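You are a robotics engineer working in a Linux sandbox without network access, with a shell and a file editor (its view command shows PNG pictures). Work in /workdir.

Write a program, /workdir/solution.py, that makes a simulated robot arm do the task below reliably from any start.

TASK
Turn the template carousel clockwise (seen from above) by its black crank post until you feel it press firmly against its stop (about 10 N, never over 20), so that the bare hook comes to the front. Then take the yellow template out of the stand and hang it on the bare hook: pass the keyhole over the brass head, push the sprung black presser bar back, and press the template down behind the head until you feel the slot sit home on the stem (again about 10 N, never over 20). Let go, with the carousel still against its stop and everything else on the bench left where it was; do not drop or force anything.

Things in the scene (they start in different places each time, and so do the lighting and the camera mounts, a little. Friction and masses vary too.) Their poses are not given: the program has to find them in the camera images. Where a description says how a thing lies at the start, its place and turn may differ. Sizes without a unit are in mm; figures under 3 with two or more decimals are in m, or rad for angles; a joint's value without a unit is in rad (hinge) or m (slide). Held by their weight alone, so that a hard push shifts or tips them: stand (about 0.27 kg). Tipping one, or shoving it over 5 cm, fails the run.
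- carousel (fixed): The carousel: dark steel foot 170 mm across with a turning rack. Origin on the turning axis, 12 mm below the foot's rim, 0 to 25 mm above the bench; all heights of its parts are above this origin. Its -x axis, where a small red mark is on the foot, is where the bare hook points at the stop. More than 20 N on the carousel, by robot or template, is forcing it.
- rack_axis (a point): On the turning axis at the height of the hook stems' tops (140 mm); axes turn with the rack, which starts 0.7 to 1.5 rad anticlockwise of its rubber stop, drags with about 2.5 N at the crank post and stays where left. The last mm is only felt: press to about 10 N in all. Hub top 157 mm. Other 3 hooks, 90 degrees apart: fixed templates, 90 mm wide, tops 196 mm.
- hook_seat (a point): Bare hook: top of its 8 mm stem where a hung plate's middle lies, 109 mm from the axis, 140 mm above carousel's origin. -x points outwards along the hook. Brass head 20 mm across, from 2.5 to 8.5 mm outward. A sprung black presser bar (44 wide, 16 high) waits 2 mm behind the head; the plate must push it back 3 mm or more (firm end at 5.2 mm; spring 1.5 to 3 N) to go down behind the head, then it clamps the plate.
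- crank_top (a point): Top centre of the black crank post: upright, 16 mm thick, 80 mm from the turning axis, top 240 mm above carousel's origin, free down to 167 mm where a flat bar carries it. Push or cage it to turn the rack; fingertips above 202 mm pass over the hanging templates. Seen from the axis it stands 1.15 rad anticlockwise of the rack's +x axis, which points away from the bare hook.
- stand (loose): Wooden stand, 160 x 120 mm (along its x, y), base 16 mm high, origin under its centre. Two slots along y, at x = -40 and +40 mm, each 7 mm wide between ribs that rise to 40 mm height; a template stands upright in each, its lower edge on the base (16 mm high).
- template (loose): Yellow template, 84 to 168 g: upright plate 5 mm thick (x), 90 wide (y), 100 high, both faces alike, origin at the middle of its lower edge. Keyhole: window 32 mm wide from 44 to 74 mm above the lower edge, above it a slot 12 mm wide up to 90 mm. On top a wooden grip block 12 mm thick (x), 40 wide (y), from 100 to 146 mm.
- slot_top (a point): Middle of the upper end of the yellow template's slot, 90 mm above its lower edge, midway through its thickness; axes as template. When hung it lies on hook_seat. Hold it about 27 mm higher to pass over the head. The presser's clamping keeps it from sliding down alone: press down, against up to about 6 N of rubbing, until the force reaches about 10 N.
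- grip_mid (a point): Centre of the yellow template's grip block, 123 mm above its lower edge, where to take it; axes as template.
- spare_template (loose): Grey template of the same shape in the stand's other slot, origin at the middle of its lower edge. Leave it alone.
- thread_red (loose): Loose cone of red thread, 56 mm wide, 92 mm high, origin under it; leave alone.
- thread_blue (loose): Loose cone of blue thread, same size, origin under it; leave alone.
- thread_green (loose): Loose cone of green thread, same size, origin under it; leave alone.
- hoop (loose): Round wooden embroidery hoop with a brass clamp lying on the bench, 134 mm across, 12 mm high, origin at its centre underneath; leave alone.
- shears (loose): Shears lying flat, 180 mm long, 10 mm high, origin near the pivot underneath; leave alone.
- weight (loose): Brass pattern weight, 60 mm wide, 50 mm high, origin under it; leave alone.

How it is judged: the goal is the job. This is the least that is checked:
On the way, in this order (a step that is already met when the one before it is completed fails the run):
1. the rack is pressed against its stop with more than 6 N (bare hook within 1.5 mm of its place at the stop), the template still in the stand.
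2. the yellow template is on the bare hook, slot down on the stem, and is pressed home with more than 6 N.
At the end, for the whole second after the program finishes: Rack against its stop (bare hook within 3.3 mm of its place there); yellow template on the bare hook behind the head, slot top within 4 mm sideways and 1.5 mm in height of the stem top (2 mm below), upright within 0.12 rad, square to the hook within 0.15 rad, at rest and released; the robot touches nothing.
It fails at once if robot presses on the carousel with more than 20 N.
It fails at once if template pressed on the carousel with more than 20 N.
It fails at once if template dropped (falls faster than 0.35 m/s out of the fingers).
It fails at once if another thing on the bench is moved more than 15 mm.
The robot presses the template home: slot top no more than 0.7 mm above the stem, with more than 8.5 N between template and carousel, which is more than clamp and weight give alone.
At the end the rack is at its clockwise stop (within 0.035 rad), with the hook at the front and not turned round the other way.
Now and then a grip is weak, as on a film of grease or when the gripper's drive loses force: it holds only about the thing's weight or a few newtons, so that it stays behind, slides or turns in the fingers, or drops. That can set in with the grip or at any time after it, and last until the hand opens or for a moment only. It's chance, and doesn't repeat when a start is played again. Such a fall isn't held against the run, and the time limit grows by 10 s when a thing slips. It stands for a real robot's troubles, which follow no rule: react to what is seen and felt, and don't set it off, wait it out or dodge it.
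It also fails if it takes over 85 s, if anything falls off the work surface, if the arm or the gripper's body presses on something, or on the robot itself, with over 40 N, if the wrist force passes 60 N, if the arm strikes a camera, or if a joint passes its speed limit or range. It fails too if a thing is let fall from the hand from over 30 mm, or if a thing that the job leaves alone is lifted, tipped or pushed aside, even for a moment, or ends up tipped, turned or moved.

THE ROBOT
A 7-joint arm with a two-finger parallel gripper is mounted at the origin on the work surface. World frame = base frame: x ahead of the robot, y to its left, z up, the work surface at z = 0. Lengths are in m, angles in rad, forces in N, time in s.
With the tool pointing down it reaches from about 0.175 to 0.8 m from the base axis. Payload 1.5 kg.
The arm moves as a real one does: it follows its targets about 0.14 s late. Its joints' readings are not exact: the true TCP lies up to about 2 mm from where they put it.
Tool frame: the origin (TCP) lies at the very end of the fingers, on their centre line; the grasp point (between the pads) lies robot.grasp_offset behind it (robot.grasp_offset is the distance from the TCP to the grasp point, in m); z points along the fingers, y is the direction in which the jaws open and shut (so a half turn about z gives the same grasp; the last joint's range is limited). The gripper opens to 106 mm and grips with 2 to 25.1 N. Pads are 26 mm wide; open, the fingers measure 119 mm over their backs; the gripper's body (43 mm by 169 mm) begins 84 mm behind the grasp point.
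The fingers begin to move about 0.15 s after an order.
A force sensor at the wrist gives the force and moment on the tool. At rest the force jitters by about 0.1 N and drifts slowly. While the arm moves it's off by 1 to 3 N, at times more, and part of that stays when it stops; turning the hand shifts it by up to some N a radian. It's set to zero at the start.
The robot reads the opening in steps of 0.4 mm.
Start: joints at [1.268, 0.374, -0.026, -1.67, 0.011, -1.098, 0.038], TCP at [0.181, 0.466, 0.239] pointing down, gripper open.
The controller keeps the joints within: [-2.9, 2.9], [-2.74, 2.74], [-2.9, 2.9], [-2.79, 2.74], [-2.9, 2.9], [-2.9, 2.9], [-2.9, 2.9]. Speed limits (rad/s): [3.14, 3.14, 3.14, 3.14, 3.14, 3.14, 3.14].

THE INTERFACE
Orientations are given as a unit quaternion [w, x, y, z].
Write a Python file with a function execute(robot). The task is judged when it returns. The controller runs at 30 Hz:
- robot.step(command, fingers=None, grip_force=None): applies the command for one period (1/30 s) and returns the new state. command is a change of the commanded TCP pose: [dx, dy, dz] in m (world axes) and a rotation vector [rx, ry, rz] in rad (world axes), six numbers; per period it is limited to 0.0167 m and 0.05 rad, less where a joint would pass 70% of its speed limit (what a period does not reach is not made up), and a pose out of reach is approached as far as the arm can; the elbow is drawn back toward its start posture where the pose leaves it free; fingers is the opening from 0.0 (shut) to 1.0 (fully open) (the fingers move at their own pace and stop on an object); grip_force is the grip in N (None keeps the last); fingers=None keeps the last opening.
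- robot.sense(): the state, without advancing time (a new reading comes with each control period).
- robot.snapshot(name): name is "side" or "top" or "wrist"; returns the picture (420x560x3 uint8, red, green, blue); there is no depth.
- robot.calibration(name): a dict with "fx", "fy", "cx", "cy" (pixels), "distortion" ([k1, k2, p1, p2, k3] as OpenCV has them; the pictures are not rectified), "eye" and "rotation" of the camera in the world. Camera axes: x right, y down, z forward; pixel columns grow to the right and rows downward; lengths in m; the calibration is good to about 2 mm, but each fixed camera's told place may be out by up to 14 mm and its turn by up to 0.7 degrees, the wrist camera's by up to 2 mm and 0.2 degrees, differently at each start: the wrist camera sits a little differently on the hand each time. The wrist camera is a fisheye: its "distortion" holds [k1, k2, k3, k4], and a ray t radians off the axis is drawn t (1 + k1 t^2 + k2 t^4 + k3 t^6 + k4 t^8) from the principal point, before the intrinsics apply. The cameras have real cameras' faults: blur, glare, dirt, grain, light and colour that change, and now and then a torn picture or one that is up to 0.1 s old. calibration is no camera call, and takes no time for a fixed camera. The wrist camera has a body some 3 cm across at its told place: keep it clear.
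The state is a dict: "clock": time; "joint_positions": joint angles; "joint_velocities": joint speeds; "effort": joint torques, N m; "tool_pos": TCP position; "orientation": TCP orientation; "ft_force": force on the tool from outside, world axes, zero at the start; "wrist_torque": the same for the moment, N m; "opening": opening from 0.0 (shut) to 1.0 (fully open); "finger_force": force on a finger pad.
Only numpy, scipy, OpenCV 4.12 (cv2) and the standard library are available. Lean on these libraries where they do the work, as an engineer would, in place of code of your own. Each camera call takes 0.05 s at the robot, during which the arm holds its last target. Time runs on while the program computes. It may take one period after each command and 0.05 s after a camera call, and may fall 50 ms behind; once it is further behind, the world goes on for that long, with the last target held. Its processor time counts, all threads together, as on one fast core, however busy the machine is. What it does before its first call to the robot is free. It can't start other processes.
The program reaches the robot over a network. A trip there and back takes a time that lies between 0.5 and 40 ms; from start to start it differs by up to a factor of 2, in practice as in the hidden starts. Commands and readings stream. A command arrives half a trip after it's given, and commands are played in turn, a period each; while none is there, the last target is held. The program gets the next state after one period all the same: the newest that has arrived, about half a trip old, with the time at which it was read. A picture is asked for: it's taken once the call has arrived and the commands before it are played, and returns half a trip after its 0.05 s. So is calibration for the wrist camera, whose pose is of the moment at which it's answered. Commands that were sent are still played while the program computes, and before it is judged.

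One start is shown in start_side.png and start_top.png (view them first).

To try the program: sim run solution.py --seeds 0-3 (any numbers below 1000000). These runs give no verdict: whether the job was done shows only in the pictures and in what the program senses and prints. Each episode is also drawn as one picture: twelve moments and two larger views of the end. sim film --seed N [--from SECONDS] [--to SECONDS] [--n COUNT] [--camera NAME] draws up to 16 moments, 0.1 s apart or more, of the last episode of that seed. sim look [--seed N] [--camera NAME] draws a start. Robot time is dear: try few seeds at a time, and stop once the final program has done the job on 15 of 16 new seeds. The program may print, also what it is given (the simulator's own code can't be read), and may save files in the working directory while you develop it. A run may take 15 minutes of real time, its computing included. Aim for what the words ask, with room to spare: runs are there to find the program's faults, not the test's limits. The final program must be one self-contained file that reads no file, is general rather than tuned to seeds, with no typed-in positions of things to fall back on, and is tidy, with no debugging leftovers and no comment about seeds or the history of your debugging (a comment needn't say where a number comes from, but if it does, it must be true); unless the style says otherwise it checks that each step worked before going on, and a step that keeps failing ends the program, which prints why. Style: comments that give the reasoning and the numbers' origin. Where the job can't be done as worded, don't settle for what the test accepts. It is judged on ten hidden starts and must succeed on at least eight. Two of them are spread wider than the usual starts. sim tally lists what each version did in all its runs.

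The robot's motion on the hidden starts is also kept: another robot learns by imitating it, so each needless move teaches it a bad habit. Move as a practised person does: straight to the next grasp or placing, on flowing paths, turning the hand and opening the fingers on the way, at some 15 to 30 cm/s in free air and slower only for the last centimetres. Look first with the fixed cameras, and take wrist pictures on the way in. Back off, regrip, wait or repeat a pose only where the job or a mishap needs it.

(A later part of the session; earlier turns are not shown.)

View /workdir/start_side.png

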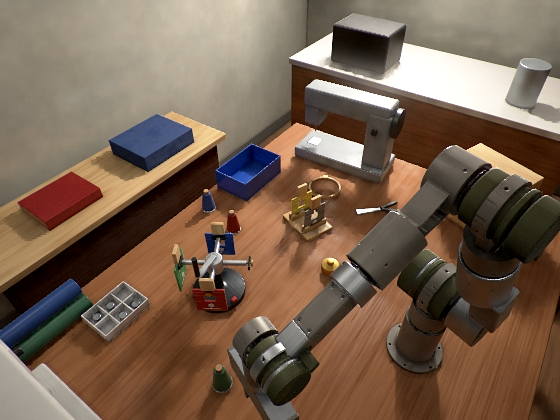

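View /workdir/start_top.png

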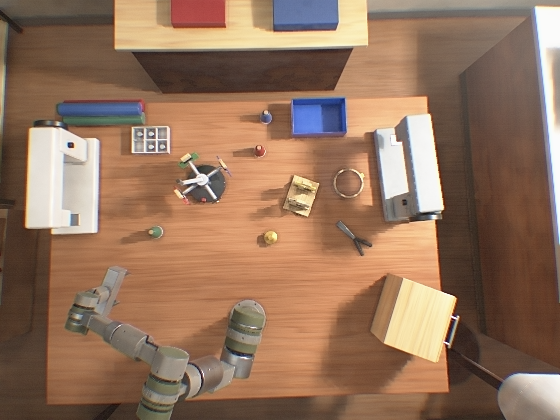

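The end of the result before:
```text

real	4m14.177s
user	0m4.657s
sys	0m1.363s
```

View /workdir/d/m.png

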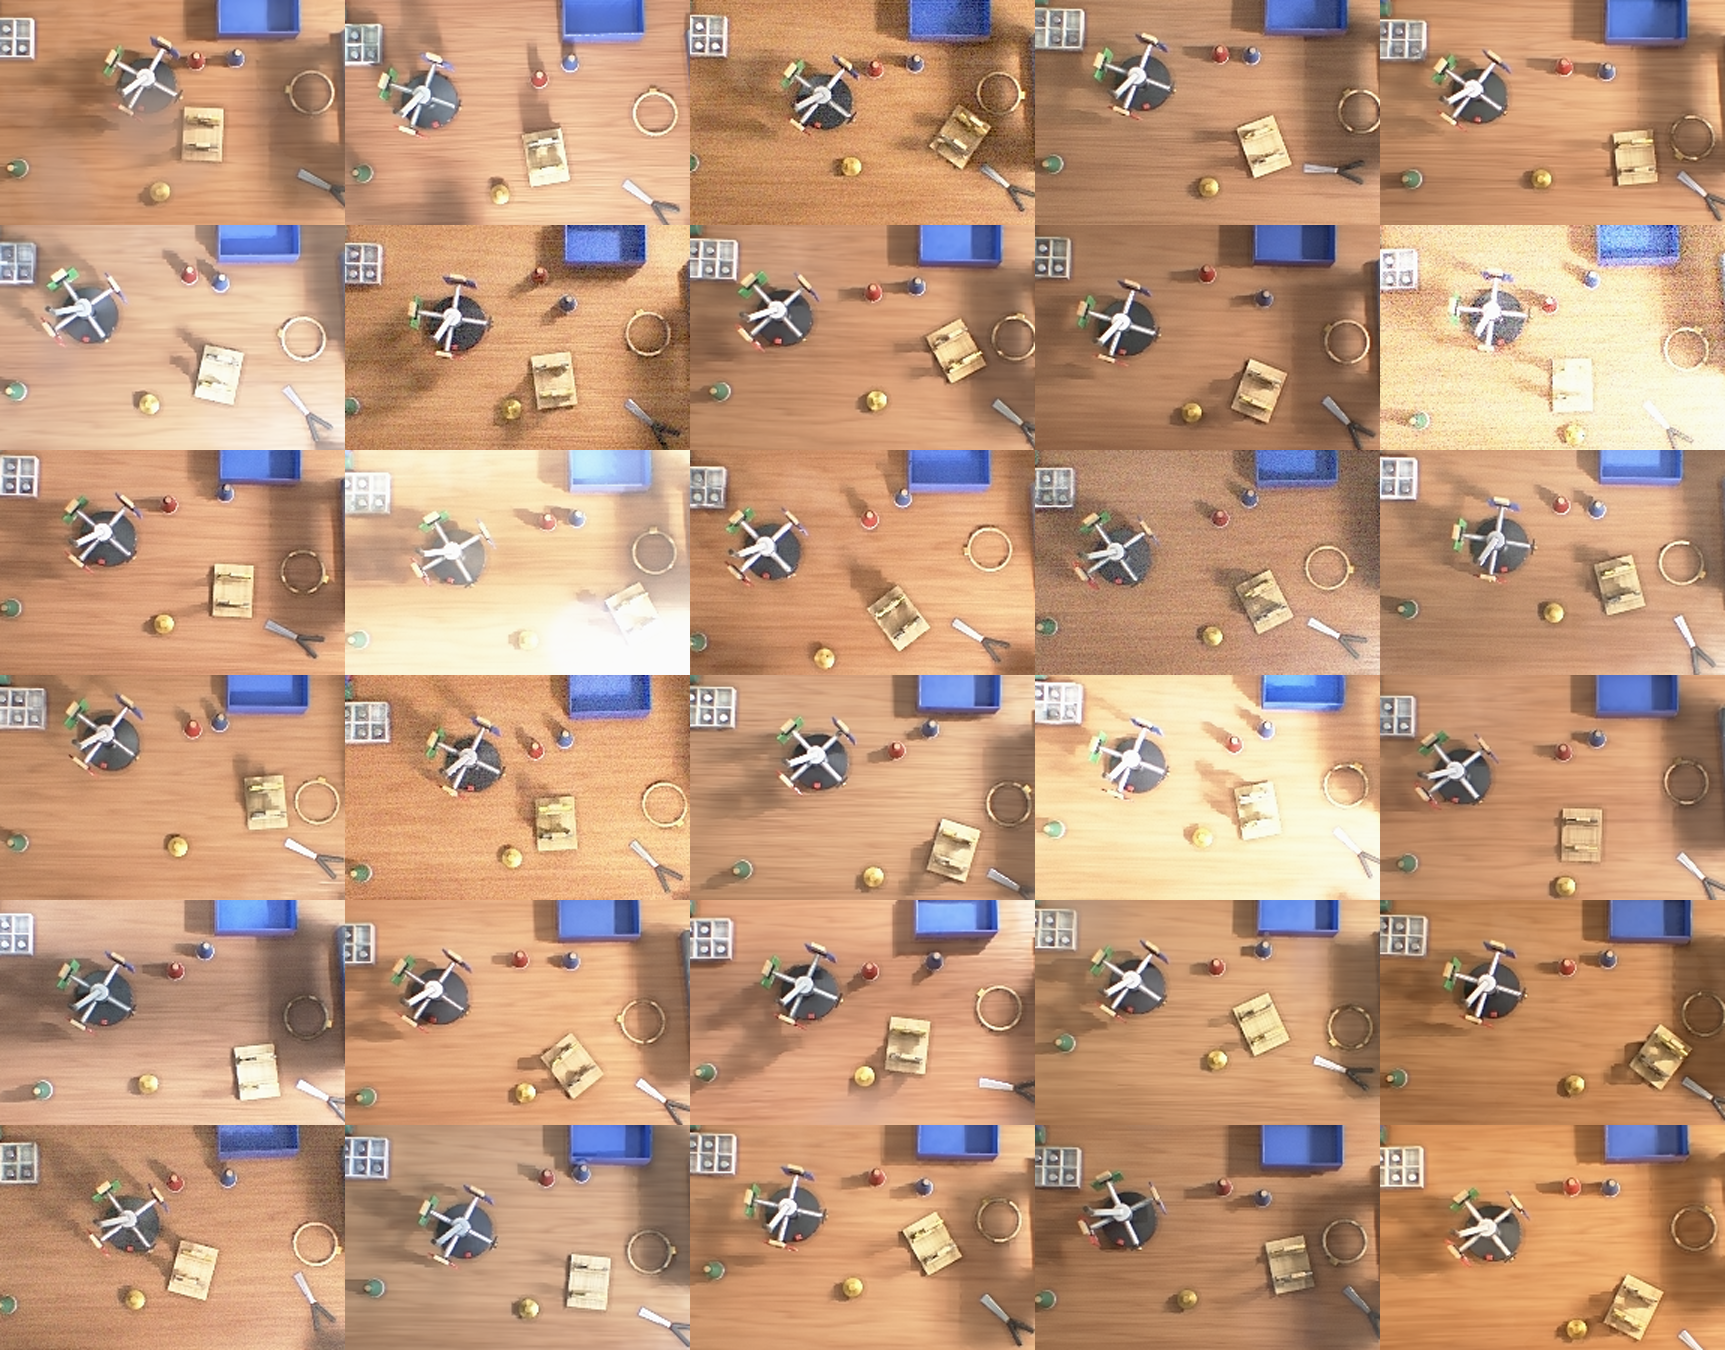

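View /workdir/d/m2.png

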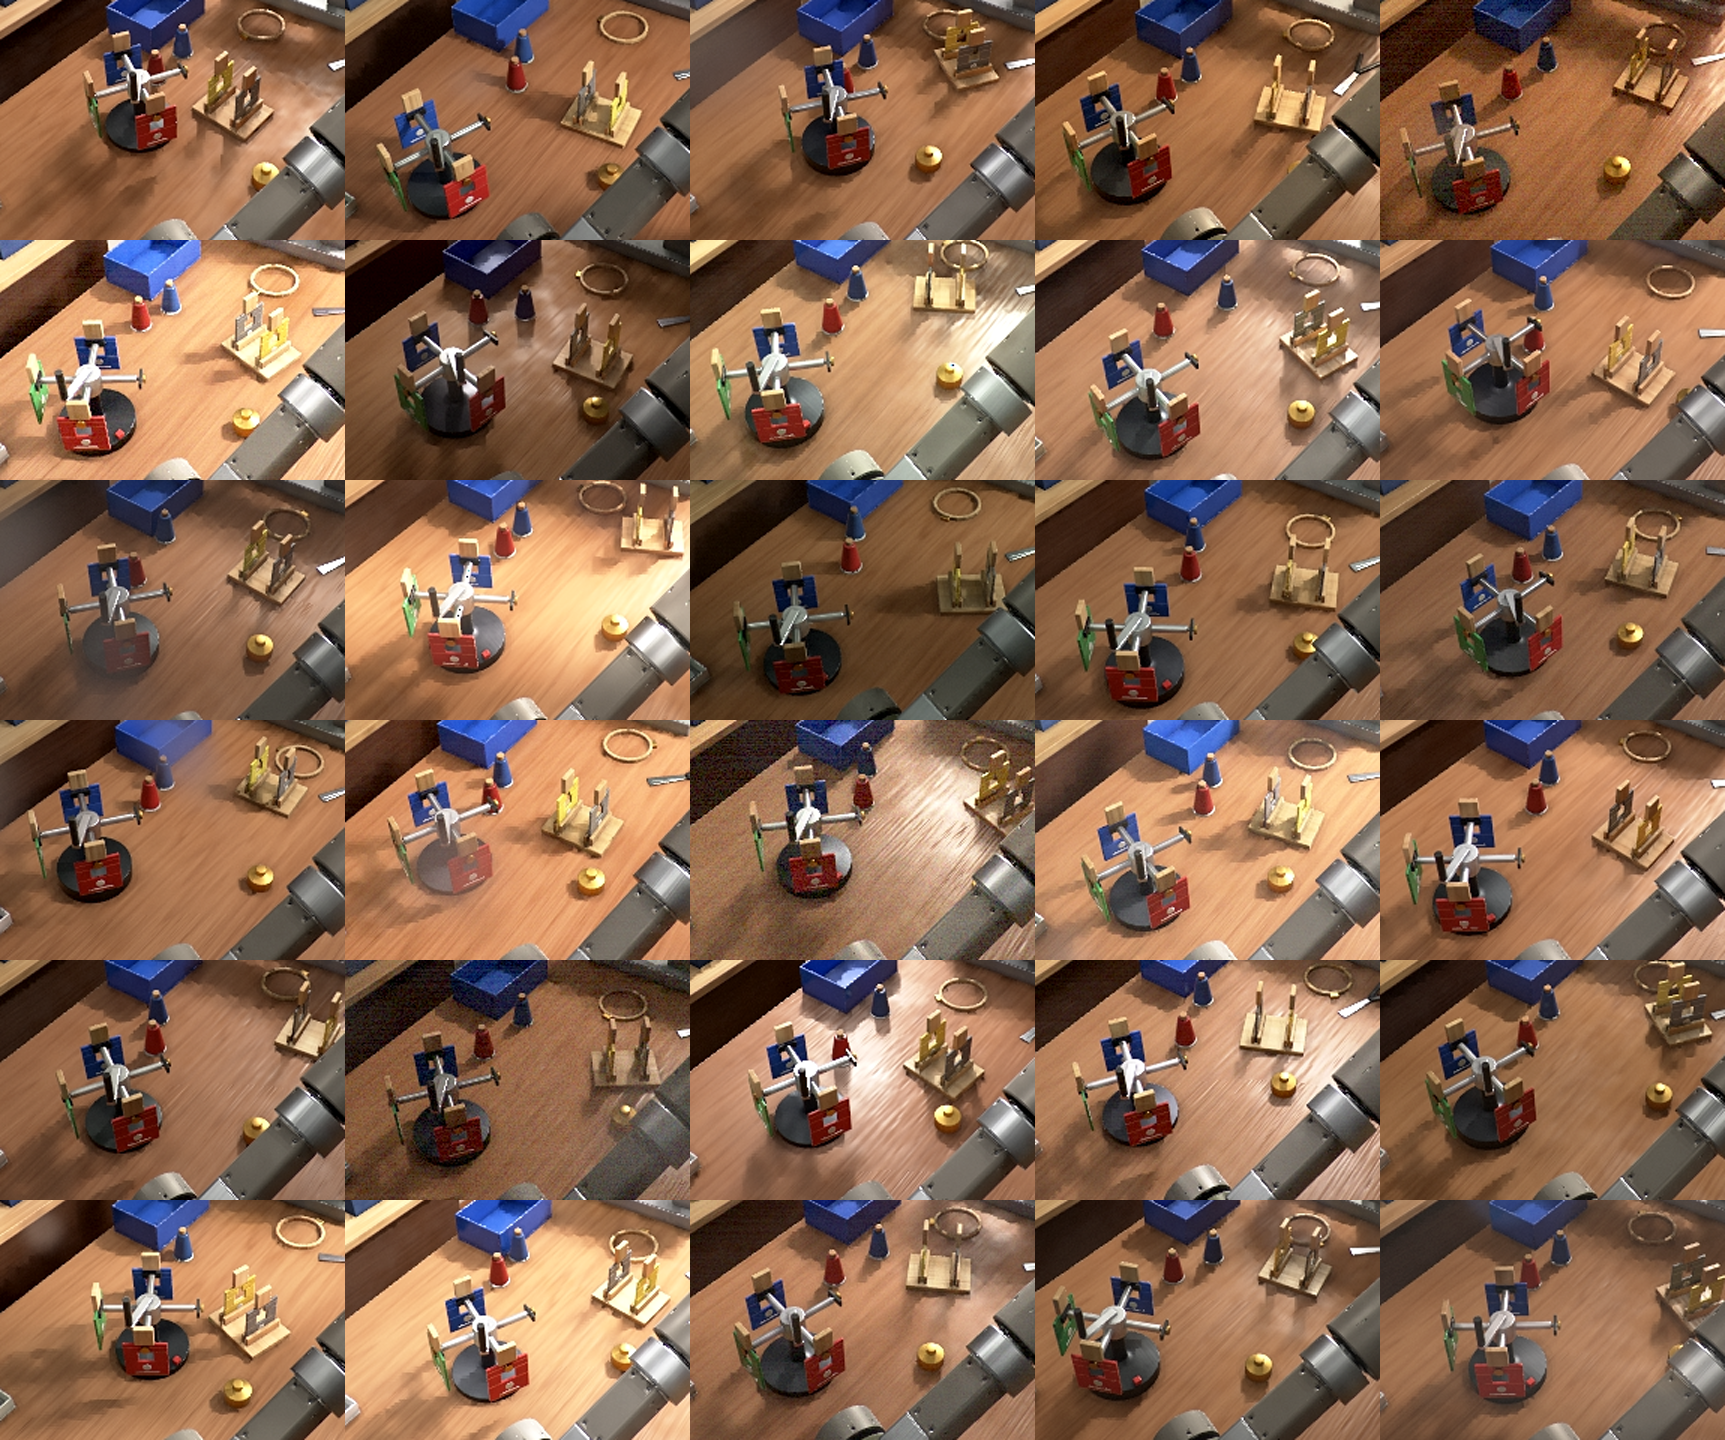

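```bash
cd /workdir; cat > vis.py <<'E'
import cv2
import numpy as np
from numpy.lib.stride_tricks import sliding_window_view
from scipy.ndimage import maximum_filter
from scipy.spatial.transform import Rotation

cv2.setNumThreads(1)
MM = 1e-3
UP = np.array([0.0, 0.0, 1.0])


# ---------------------------------------------------------------- poses (4x4 matrices)

def pose(position=(0, 0, 0), rotvec=(0, 0, 0)):
    matrix = np.eye(4)
    matrix[:3, :3] = cv2.Rodrigues(np.array(rotvec, float))[0]
    matrix[:3, 3] = position
    return matrix


def pose_from_quaternion(position, wxyz):
    return pose(position, Rotation.from_quat(np.roll(wxyz, -1)).as_rotvec())


def upright(position, yaw):
    return pose(position, yaw * UP)


def apply(matrix, points):
    return np.asarray(points) @ matrix[:3, :3].T + matrix[:3, 3]


def yaw_of(matrix):
    return np.arctan2(matrix[1, 0], matrix[0, 0])


def wrap(angle, period=2 * np.pi):
    return (angle + period / 2) % period - period / 2


inv = np.linalg.inv


# ---------------------------------------------------------------- shape models

def box(x, y, z, turn=0.0, solid=True):
    """A box over the given (low, high) spans in mm, turned about z; not solid: a hole."""
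    spans = np.array([x, y, z], float) * MM
    return upright((0, 0, 0), turn) @ pose(spans.mean(1)), np.ptp(spans, axis=1) / 2, False, solid


def post(radius, z, x=0.0, turn=0.0):
    """An upright cylinder, x mm from the origin."""
    frame, half, _, _ = box((x - radius, x + radius), (-radius, radius), z, turn)
    return frame, half, True, True


def rod(radius, x, z, turn=0.0):
    """A level cylinder that points away from the origin, its axis at height z."""
    frame, half, _, _ = box(x, (-radius, radius), (z - radius, z + radius), turn)
    return frame @ pose(rotvec=(0, np.pi / 2, 0)), half[::-1], True, True


class Model:
    """Boxes and cylinders; tells which of their edges a camera sees."""

    def __init__(self, parts, spacing=5.0):
        points, tangents, flanks, slabs = [], [], [], []
        for frame, half, is_round, solid in parts:
            def along(length):
                count = max(2, round(length / (spacing * MM)))
                return (np.arange(count) + 0.5) / count * 2 - 1

            lines = []
            if is_round:
                angle = np.pi * along(2 * np.pi * max(half[0], 1.5 * spacing * MM))
                cos, sin = np.cos(angle), np.sin(angle)
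                lines = [(np.c_[cos, sin, 0 * cos + end], np.c_[-sin, cos, 0 * cos]) for end in (-1, 1)]
                flanks += [np.r_[apply(frame, UP * half * s), frame[:3, 2], half[0]] for s in along(2 * half[2])]
            else:
                for axis in np.flatnonzero(half > 3.2 * MM):
                    s = along(2 * half[axis])
                    for a, b in ((1, 1), (1, -1), (-1, 1), (-1, -1)):
                        lines.append((np.roll(np.c_[s, 0 * s + a, 0 * s + b], axis, 1),
                                      np.tile(np.eye(3)[axis], (len(s), 1))))
            points += [apply(frame, p * half) for p, _ in lines]
            tangents += [t @ frame[:3, :3].T for _, t in lines]
            if solid:
                # For hiding, a part is the space between five pairs of planes, a little inside
                # its surface so that it leaves its own edges in sight (a cylinder: an octagon).
                normals = np.r_[np.eye(3), np.array([[1, 1, 0], [1, -1, 0]]) / np.sqrt(2)]
                reach = np.r_[half, half[0], half[0]] if is_round else np.r_[half, 1.0, 1.0]
                reach = reach * ([0.92, 0.92, 1, 0.92, 0.92] if is_round else 1) - 0.2 * MM
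                normals = normals @ frame[:3, :3].T
                slabs.append(np.c_[normals, normals @ frame[:3, 3], reach])
        self.points, self.tangents = np.vstack(points), np.vstack(tangents)
        self.flanks = np.reshape(flanks, (-1, 7))
        self.slabs = np.array(slabs, np.float32).transpose(1, 0, 2)

    def hides(self, eye, points):
        normals, middle, reach = self.slabs[..., :3], self.slabs[..., 3:4], self.slabs[..., 4:]
        rate = 1 / (normals @ np.float32(eye - points).T + np.float32(1e-9))
        centre, spread = (middle - normals @ np.float32(points).T) * rate, reach * np.abs(rate)
        enter, leave = (centre - spread).max(0), (centre + spread).min(0)
        return (np.maximum(enter, 0) < np.minimum(leave, 1)).any(0)

    def edges(self, eye):
        """Points and directions of the edges seen from eye, all in the model's frame."""
        centre, axis, radius = self.flanks[:, :3], self.flanks[:, 3:6], self.flanks[:, 6:]
        side = np.cross(axis, eye - centre)
        side *= radius / np.linalg.norm(side, axis=1, keepdims=True)
        points = np.vstack([self.points, centre + side, centre - side])
        tangents = np.vstack([self.tangents, axis, axis])
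        seen = ~self.hides(eye, points)
        return points[seen], tangents[seen]


def template_parts(x=0.0, z=0.0, turn=0.0):
    plate = (x - 2.5, x + 2.5)
    return [box(plate, (-45, 45), (z, z + 100), turn),
            box(plate, (-16, 16), (z + 44, z + 74), turn, solid=False),
            box((x - 6, x + 6), (-20, 20), (z + 100, z + 146), turn)]

DIM = dict(col=15, hub=25, hub0=118, arm=8, arm1=97, armz=136, bar=8, bar1=88, pt=4, pz=136, ribw=6, ribl=50, bar0=-8)
def rack_parts(d=DIM):
    parts = [post(85, (0, 12)), post(d['col'], (12, d['hub0'])), post(d['hub'], (d['hub0'], 157)),
             box((d['bar0'], d['bar1']), (-d['bar'], d['bar']), (157, 167), 1.15), post(8, (167, 240), 80, 1.15)]
    for turn in np.arange(3) * np.pi / 2 - np.pi / 2:
        parts += template_parts(109, 50, turn) + hook_parts(turn, 106.5, d)
    return parts + hook_parts(np.pi, 109.5, d)
def hook_parts(turn, face, d=DIM):
    return [rod(d['arm'], (d['hub'], d['arm1']), d['armz'], turn), rod(10, (111.5, 117.5), 136, turn),
            box((face - d['pt'], face), (-22, 22), (d['pz'] - 8, d['pz'] + 8), turn)]
def stand_parts(d=DIM):
    parts = [box((-80, 80), (-60, 60), (0, 16))]
    for x in (-40, 40):
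        parts += template_parts(x, 16)
        parts += [box((x + s * 3.5, x + s * (3.5 + d['ribw'])), (-d['ribl'], d['ribl']), (16, 40)) for s in (-1, 1)]
    return parts


def hand_model(gap):
    """The gripper in the tool frame, drawn generously: it only serves to hide edges."""
    parts = [box((-22, 22), (-90, 90), (-140, -97))]
    for side in (-1, 1):
        inner = gap / MM / 2 - 1
        parts += [box((-15, 15), (side * inner, side * (inner + 11)), (-45, 2)),
                  box((-16, 16), (side * inner, side * (inner + 18)), (-97, -45)),
                  box((-20, 20), (side * (inner + 4), side * (inner + 45)), (-97, -82))]
    return Model(parts, spacing=50)


# ---------------------------------------------------------------- pictures

class View:
    """A picture, where it was taken from, and what stood in the way [(model, pose), ...]."""

    def __init__(self, image, calibration, camera, blockers=()):
        self.image, self.camera, self.blockers = np.float32(image), camera, list(blockers)
        self.eye, self.to_camera = camera[:3, 3], inv(camera)
        c = calibration
        self.matrix = np.array([[c["fx"], 0, c["cx"]], [0, c["fy"], c["cy"]], [0, 0, 1]])
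        self.distortion = np.array(c["distortion"], float)

    def project(self, points):
        local = apply(self.to_camera, np.reshape(points, (-1, 3)))
        rays = local[:, :2] / np.maximum(local[:, 2:], 1e-3)
        if len(self.distortion) == 4:
            pixels = cv2.fisheye.distortPoints(rays[None], self.matrix, self.distortion)
        else:
            # Beyond the picture the lens polynomial folds back, so such rays are left out.
            pixels = cv2.projectPoints(np.c_[rays, np.ones(len(rays))], np.zeros(3), np.zeros(3),
                                       self.matrix, self.distortion)[0]
            pixels[np.hypot(*rays.T) > 0.9] = -1e3
        return pixels.reshape(np.shape(points)[:-1] + (2,))

    def shows(self, points):
        pixels = self.project(points)
        seen = ((pixels > 5) & (pixels < np.array(self.image.shape[1::-1]) - 6)).all(1)
        for model, where in self.blockers:
            seen &= ~model.hides(apply(inv(where), self.eye), apply(inv(where), points))
        return seen

    def edges(self, model, where):
        """The visible edge points (model frame), their pixels and their normals in the picture."""
        points, tangents = model.edges(apply(inv(where), self.eye))
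        pixels = self.project(apply(where, points))
        run = self.project(apply(where, points + tangents * MM)) - pixels
        length = np.hypot(*run.T) + 1e-9
        # An edge that points nearly at the camera has no clear direction in the picture.
        keep = self.shows(apply(where, points)) & (length > 0.25 * np.median(length))
        return points[keep], pixels[keep], (run[:, ::-1] * [1, -1] / length[:, None])[keep]

    def sample(self, pixels, image=None):
        return cv2.remap(self.image if image is None else image, np.float32(pixels), None, cv2.INTER_LINEAR)

    def edge_field(self):
        """Edge direction as (cos, sin) of twice its angle, scaled by contrast against the
        neighbourhood. It ignores exposure and colour, and grain averages out to zero."""
        smooth = cv2.GaussianBlur(self.image, (0, 0), 0.7)
        gx, gy = cv2.Sobel(smooth, -1, 1, 0), cv2.Sobel(smooth, -1, 0, 1)
        xx, yy, xy = (cv2.transform(a * b, np.ones((1, 3))) for a, b in ((gx, gx), (gy, gy), (gx, gy)))
        energy = xx + yy
        scale = energy + 0.5 * cv2.blur(energy, (9, 9)) + 2 * np.median(energy[::4, ::4]) + 1
        return cv2.merge([(xx - yy) / scale, 2 * xy / scale])


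def sweep(view, model, centre, reach, yaws, cell):
    """Score an upright model at every place within reach (x, y) of centre and at every yaw.

    The edge field is laid out on level planes, on which moving the model is a plain shift.
    A generator, like all slow vision here: it yields often so that the arm can be fed meanwhile.
    Returns the scores [yaw, x, y] and the x and y of their cells."""
    field = view.edge_field()
    yield
    cells = np.ceil(np.array(reach) / cell).astype(int)
    rim = int(np.hypot(*model.points[:, :2].T).max() / cell) + 2
    size = 2 * (cells + rim) + 1
    knots = np.ceil(size / 8).astype(int) + 1
    grid = np.stack(np.meshgrid(*[centre[k] + (np.arange(knots[k]) * 8 + 3.5 - 4 - cells[k] - rim) * cell
                                  for k in (0, 1)], 0.0, indexing="ij"), -1)[:, :, 0]
    doubled = np.arange(8) * np.pi / 4
    directions = np.float32(np.c_[np.cos(doubled), np.sin(doubled)] * 100)
    planes = []
    for level in range(int(model.points[:, 2].max() / cell) + 2):
        pixels = np.float32(view.project(grid + UP * (centre[2] + level * cell)))
        pixels = cv2.resize(pixels, None, fx=8, fy=8)[4:4 + size[0], 4:4 + size[1]]
        planes.append(np.int8(directions @ view.sample(pixels, field).reshape(-1, 2).T).reshape(8, *size))
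        if level % 12 == 11:
            yield
    windows = sliding_window_view(np.array(planes), 2 * cells + 1, axis=(2, 3))
    scores = []
    for yaw in yaws:
        points, _, normals = view.edges(model, upright(centre, yaw))
        i, j, level = np.rint(apply(upright((0, 0, 0), yaw), points) / cell).astype(int).T
        direction = np.rint(np.arctan2(normals[:, 1], normals[:, 0]) * 8 / np.pi).astype(int) % 8
        total = windows[level, direction, i + rim, j + rim].sum(0, dtype=np.int32)
        scores.append(total / (100 * max(len(points), 30)))
        yield
    return np.array(scores), *(centre[k] + np.arange(-cells[k], cells[k] + 1) * cell for k in (0, 1))


def find_edges(view, pixels, normals, window):
    """For each point, the offset along its normal to the best edge within window pixels,
    and how much that edge is to be trusted (0 to 1)."""
    offsets = np.arange(-window - 1.5, window + 1.6, 0.5)
    line = pixels[:, None] + normals[:, None] * offsets[:, None]
    tangents = (normals[:, ::-1] * [1, -1])[:, None]
    profile = sum(view.sample(line + tangents * s) for s in (-1.5, -0.5, 0.5, 1.5)) / 4
    slope = np.linalg.norm(profile[:, 3:] - profile[:, :-3], axis=2)
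    offsets = (offsets[3:] + offsets[:-3])[1:-1] / 2
    left, middle, right = slope[:, :-2], slope[:, 1:-1], slope[:, 2:]
    merit = ((middle >= left) & (middle > right)) * np.sqrt(middle) * np.exp(-(offsets / window) ** 2)
    best = np.arange(len(pixels)), merit.argmax(1)
    left, middle, right = left[best], middle[best], right[best]
    fraction = np.clip(0.5 * (right - left) / np.maximum(2 * middle - left - right, 1e-3), -0.5, 0.5)
    return offsets[best[1]] + 0.5 * fraction, (merit[best] > 0) * middle ** 2 / (middle ** 2 + 20 ** 2)


def fit(views, model, guess, sigma, windows=(5, 4, 3, 2, 2, 1.5)):
    """Pull a model's edges onto those in the pictures (robust Gauss-Newton).

    sigma is the doubt in the guess along and about the model's own axes. Returns the pose and
    the share of the visible edge that then lies within 0.7 pixel of a clear edge."""
    change, sigma = np.zeros(6), np.maximum(sigma, 1e-7)
    for window in windows:
        rows, found = [], []
        for view in views:
            where = guess @ pose(change[:3], change[3:])
            points, pixels, normals = view.edges(model, where)
            if len(points) < 10:
                continue
            nudged = [apply(guess @ pose(*np.split(change + d, 2)), points) for d in 1e-4 * np.eye(6)]
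            rows.append(((view.project(np.array(nudged)) - pixels) * normals).sum(2).T / 1e-4)
            found.append(find_edges(view, pixels, normals, window))
            yield
        if not rows:
            return guess, 0.0
        jacobian, (offset, trust) = np.vstack(rows), np.hstack(found)
        step = np.zeros(6)
        for _ in range(4):
            weighted = jacobian.T * (trust / (1 + ((offset - jacobian @ step) / (0.3 * window)) ** 2))
            step = np.linalg.solve(weighted @ jacobian + np.diag(sigma ** -2), weighted @ offset - change / sigma ** 2)
        change += step
    support = np.mean(trust * (np.abs(offset - jacobian @ step) < 0.7))
    return guess @ pose(change[:3], change[3:]), support


def finish(job):
    """Run a generator to its end and return its result."""
    try:
        while True:
            next(job)
    except StopIteration as done:
        return done.value
E
cat > dev.py <<'E'
from vis import *
import pickle,time
def mkview(n,im,c,s):
    b=[(hand_model(s['opening']*.106),pose_from_quaternion(s['tool_pos'],s['orientation']))] if n=='wrist' else []
    return View(im,c,pose_from_quaternion(c['eye'],c['rotation']),b)
def draw(v,items,k=4,crop=True,size=None):
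    im=cv2.resize(np.uint8(v.image)[...,::-1],None,fx=k,fy=k,interpolation=cv2.INTER_CUBIC).copy(); A=[]
    for m,w in items:
        p,px,n=v.edges(m,w); A.append(px)
        for q in px: cv2.circle(im,tuple(np.int32((q+.5)*k*4-2)),5,(255,0,255),-1,cv2.LINE_AA,2)
    A=np.vstack(A)
    if crop and len(A):
        lo=np.maximum(A.min(0)-12,0).astype(int)*k; hi=(A.max(0)+12).astype(int)*k; im=im[lo[1]:hi[1],lo[0]:hi[0]]
    if size:
        f=size/max(im.shape[:2]); im=cv2.resize(im,None,fx=f,fy=f,interpolation=cv2.INTER_AREA); o=np.zeros((size,size,3),np.uint8); o[:im.shape[0],:im.shape[1]]=im[:size,:size]; im=o
    return im
def tile(L,n,f):
    L=L+[0*L[0]]*(-len(L)%n); cv2.imwrite(f,np.vstack([np.hstack(L[i:i+n]) for i in range(0,len(L),n)]))
def fmt(w): return f"{(w[:3,3]*1000).round(1)} yaw {yaw_of(w):.3f} tilt {w[2,:2].round(3)}"
def best(r,yaws,z):
    S,xs,ys=r; a,i,j=np.unravel_index(S.argmax(),S.shape); return upright((xs[i],ys[j],z),yaws[a]),S.max()
E
cat > t1.py <<'E'
from dev import *
log,pics=pickle.load(open('d/p1.pkl','rb'))
V=[mkview(*p) for p in pics]
for name,parts,z,yaws,sig in (('rack',rack_parts(),.012,np.arange(0,6.28,.1),[.02,.02,.01,0,0,.2]),('stand',stand_parts(),0,np.arange(-1.57,1.57,.1),[.02,.02,.003,0,0,.2])):
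    M=Model(parts,10); F=Model(parts,4); L=[]
    for v in V[:2]:
        t=time.process_time(); w,s=best(finish(sweep(v,M,np.array([.55,0,z]),(.3,.55),yaws,.007)),yaws,z); print(name,fmt(w),s,time.process_time()-t)
    for v in V[5:]:
        t=time.process_time(); Y=yaw_of(w)+np.arange(-.2,.21,.05); w2,s=best(finish(sweep(v,M,w[:3,3],(.05,.05),Y,.004)),Y,z); t1=time.process_time()
        w3,q=finish(fit([v],F,w2,np.array(sig))); print(fmt(w2),round(s,2),'|',fmt(w3),round(q,2),round(t1-t,3),round(time.process_time()-t1,3))
        L.append(draw(v,[(F,w3)],size=800))
    tile(L[1:7] if name=='stand' else [L[i] for i in (1,2,3,4,6,7)],3,f'd/{name}.png')
E
OMP_NUM_THREADS=1 python3 t1.py
```

View /workdir/d/rack.png

View /workdir/d/stand.png

```text
rack [662.  -7.  12.] yaw 1.000 tilt [0. 0.] 0.24257683215130024 0.5692751010000001
rack [627.  14.  12.] yaw 1.000 tilt [0. 0.] 0.2382249560632689 0.679133899
[651.  -6.  12.] yaw 1.050 tilt [0. 0.] 0.28 | [ 6.571e+02 -8.400e+00  5.000e-01] yaw 1.062 tilt [0. 0.] 0.69 0.049 0.052
[655.  -6.  12.] yaw 1.050 tilt [0. 0.] 0.26 | [656.7  -8.5   1.2] yaw 1.063 tilt [0. 0.] 0.63 0.071 0.082
[655.  -6.  12.] yaw 1.050 tilt [0. 0.] 0.23 | [ 6.56e+02 -8.50e+00  5.00e-01] yaw 1.062 tilt [0. 0.] 0.68 0.069 0.061
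[651.  -6.  12.] yaw 1.050 tilt [0. 0.] 0.27 | [ 6.563e+02 -7.800e+00  4.000e-01] yaw 1.063 tilt [0. 0.] 0.64 0.063 0.067
[647. -10.  12.] yaw 1.050 tilt [0. 0.] 0.25 | [653.9  -7.9   4.3] yaw 1.050 tilt [ 0. -0.] 0.46 0.086 0.093
[647. -10.  12.] yaw 1.150 tilt [0. 0.] 0.25 | [648.1 -10.   11.2] yaw 1.162 tilt [ 0. -0.] 0.41 0.067 0.047
[651.  -6.  12.] yaw 1.050 tilt [0. 0.] 0.24 | [ 6.571e+02 -9.100e+00  5.000e-01] yaw 1.063 tilt [ 0. -0.] 0.65 0.065 0.072
[651. -10.  12.] yaw 1.100 tilt [0. 0.] 0.21 | [654.3  -8.8   5.5] yaw 1.073 tilt [ 0. -0.] 0.42 0.087 0.08
stand [ 515. -175.    0.] yaw -0.070 tilt [0. 0.] 0.3914814814814815 0.2206599899999997
stand [ 494. -154.    0.] yaw -0.070 tilt [0. 0.] 0.30758620689655175 0.24592134300000001
[ 506. -174.    0.] yaw -0.020 tilt [0. 0.] 0.35 | [ 507.4 -173.5   -1.8] yaw -0.046 tilt [-0.  0.] 0.65 0.038 0.029
[ 506. -174.    0.] yaw -0.070 tilt [0. 0.] 0.36 | [ 506.1 -174.3   -2.7] yaw -0.051 tilt [ 0. -0.] 0.68 0.049 0.034
[ 506. -170.    0.] yaw -0.070 tilt [0. 0.] 0.34 | [ 5.067e+02 -1.714e+02  3.000e-01] yaw -0.048 tilt [0. 0.] 0.57 0.044 0.05
[ 506. -174.    0.] yaw -0.070 tilt [0. 0.] 0.38 | [ 506.  -172.8   -2.5] yaw -0.051 tilt [ 0. -0.] 0.68 0.04 0.04
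[ 506. -174.    0.] yaw -0.070 tilt [0. 0.] 0.33 | [ 507.1 -172.2   -1.1] yaw -0.053 tilt [ 0. -0.] 0.59 0.038 0.036
[ 506. -174.    0.] yaw -0.070 tilt [0. 0.] 0.29 | [ 506.7 -171.2   -1.1] yaw -0.057 tilt [-0. -0.] 0.56 0.043 0.04
[ 506. -174.    0.] yaw -0.070 tilt [0. 0.] 0.33 | [ 507.2 -173.5   -0.6] yaw -0.048 tilt [-0. -0.] 0.6 0.048 0.043
[ 506. -174.    0.] yaw -0.070 tilt [0. 0.] 0.41 | [ 506.4 -173.7   -1. ] yaw -0.047 tilt [-0.  0.] 0.63 0.047 0.038
```

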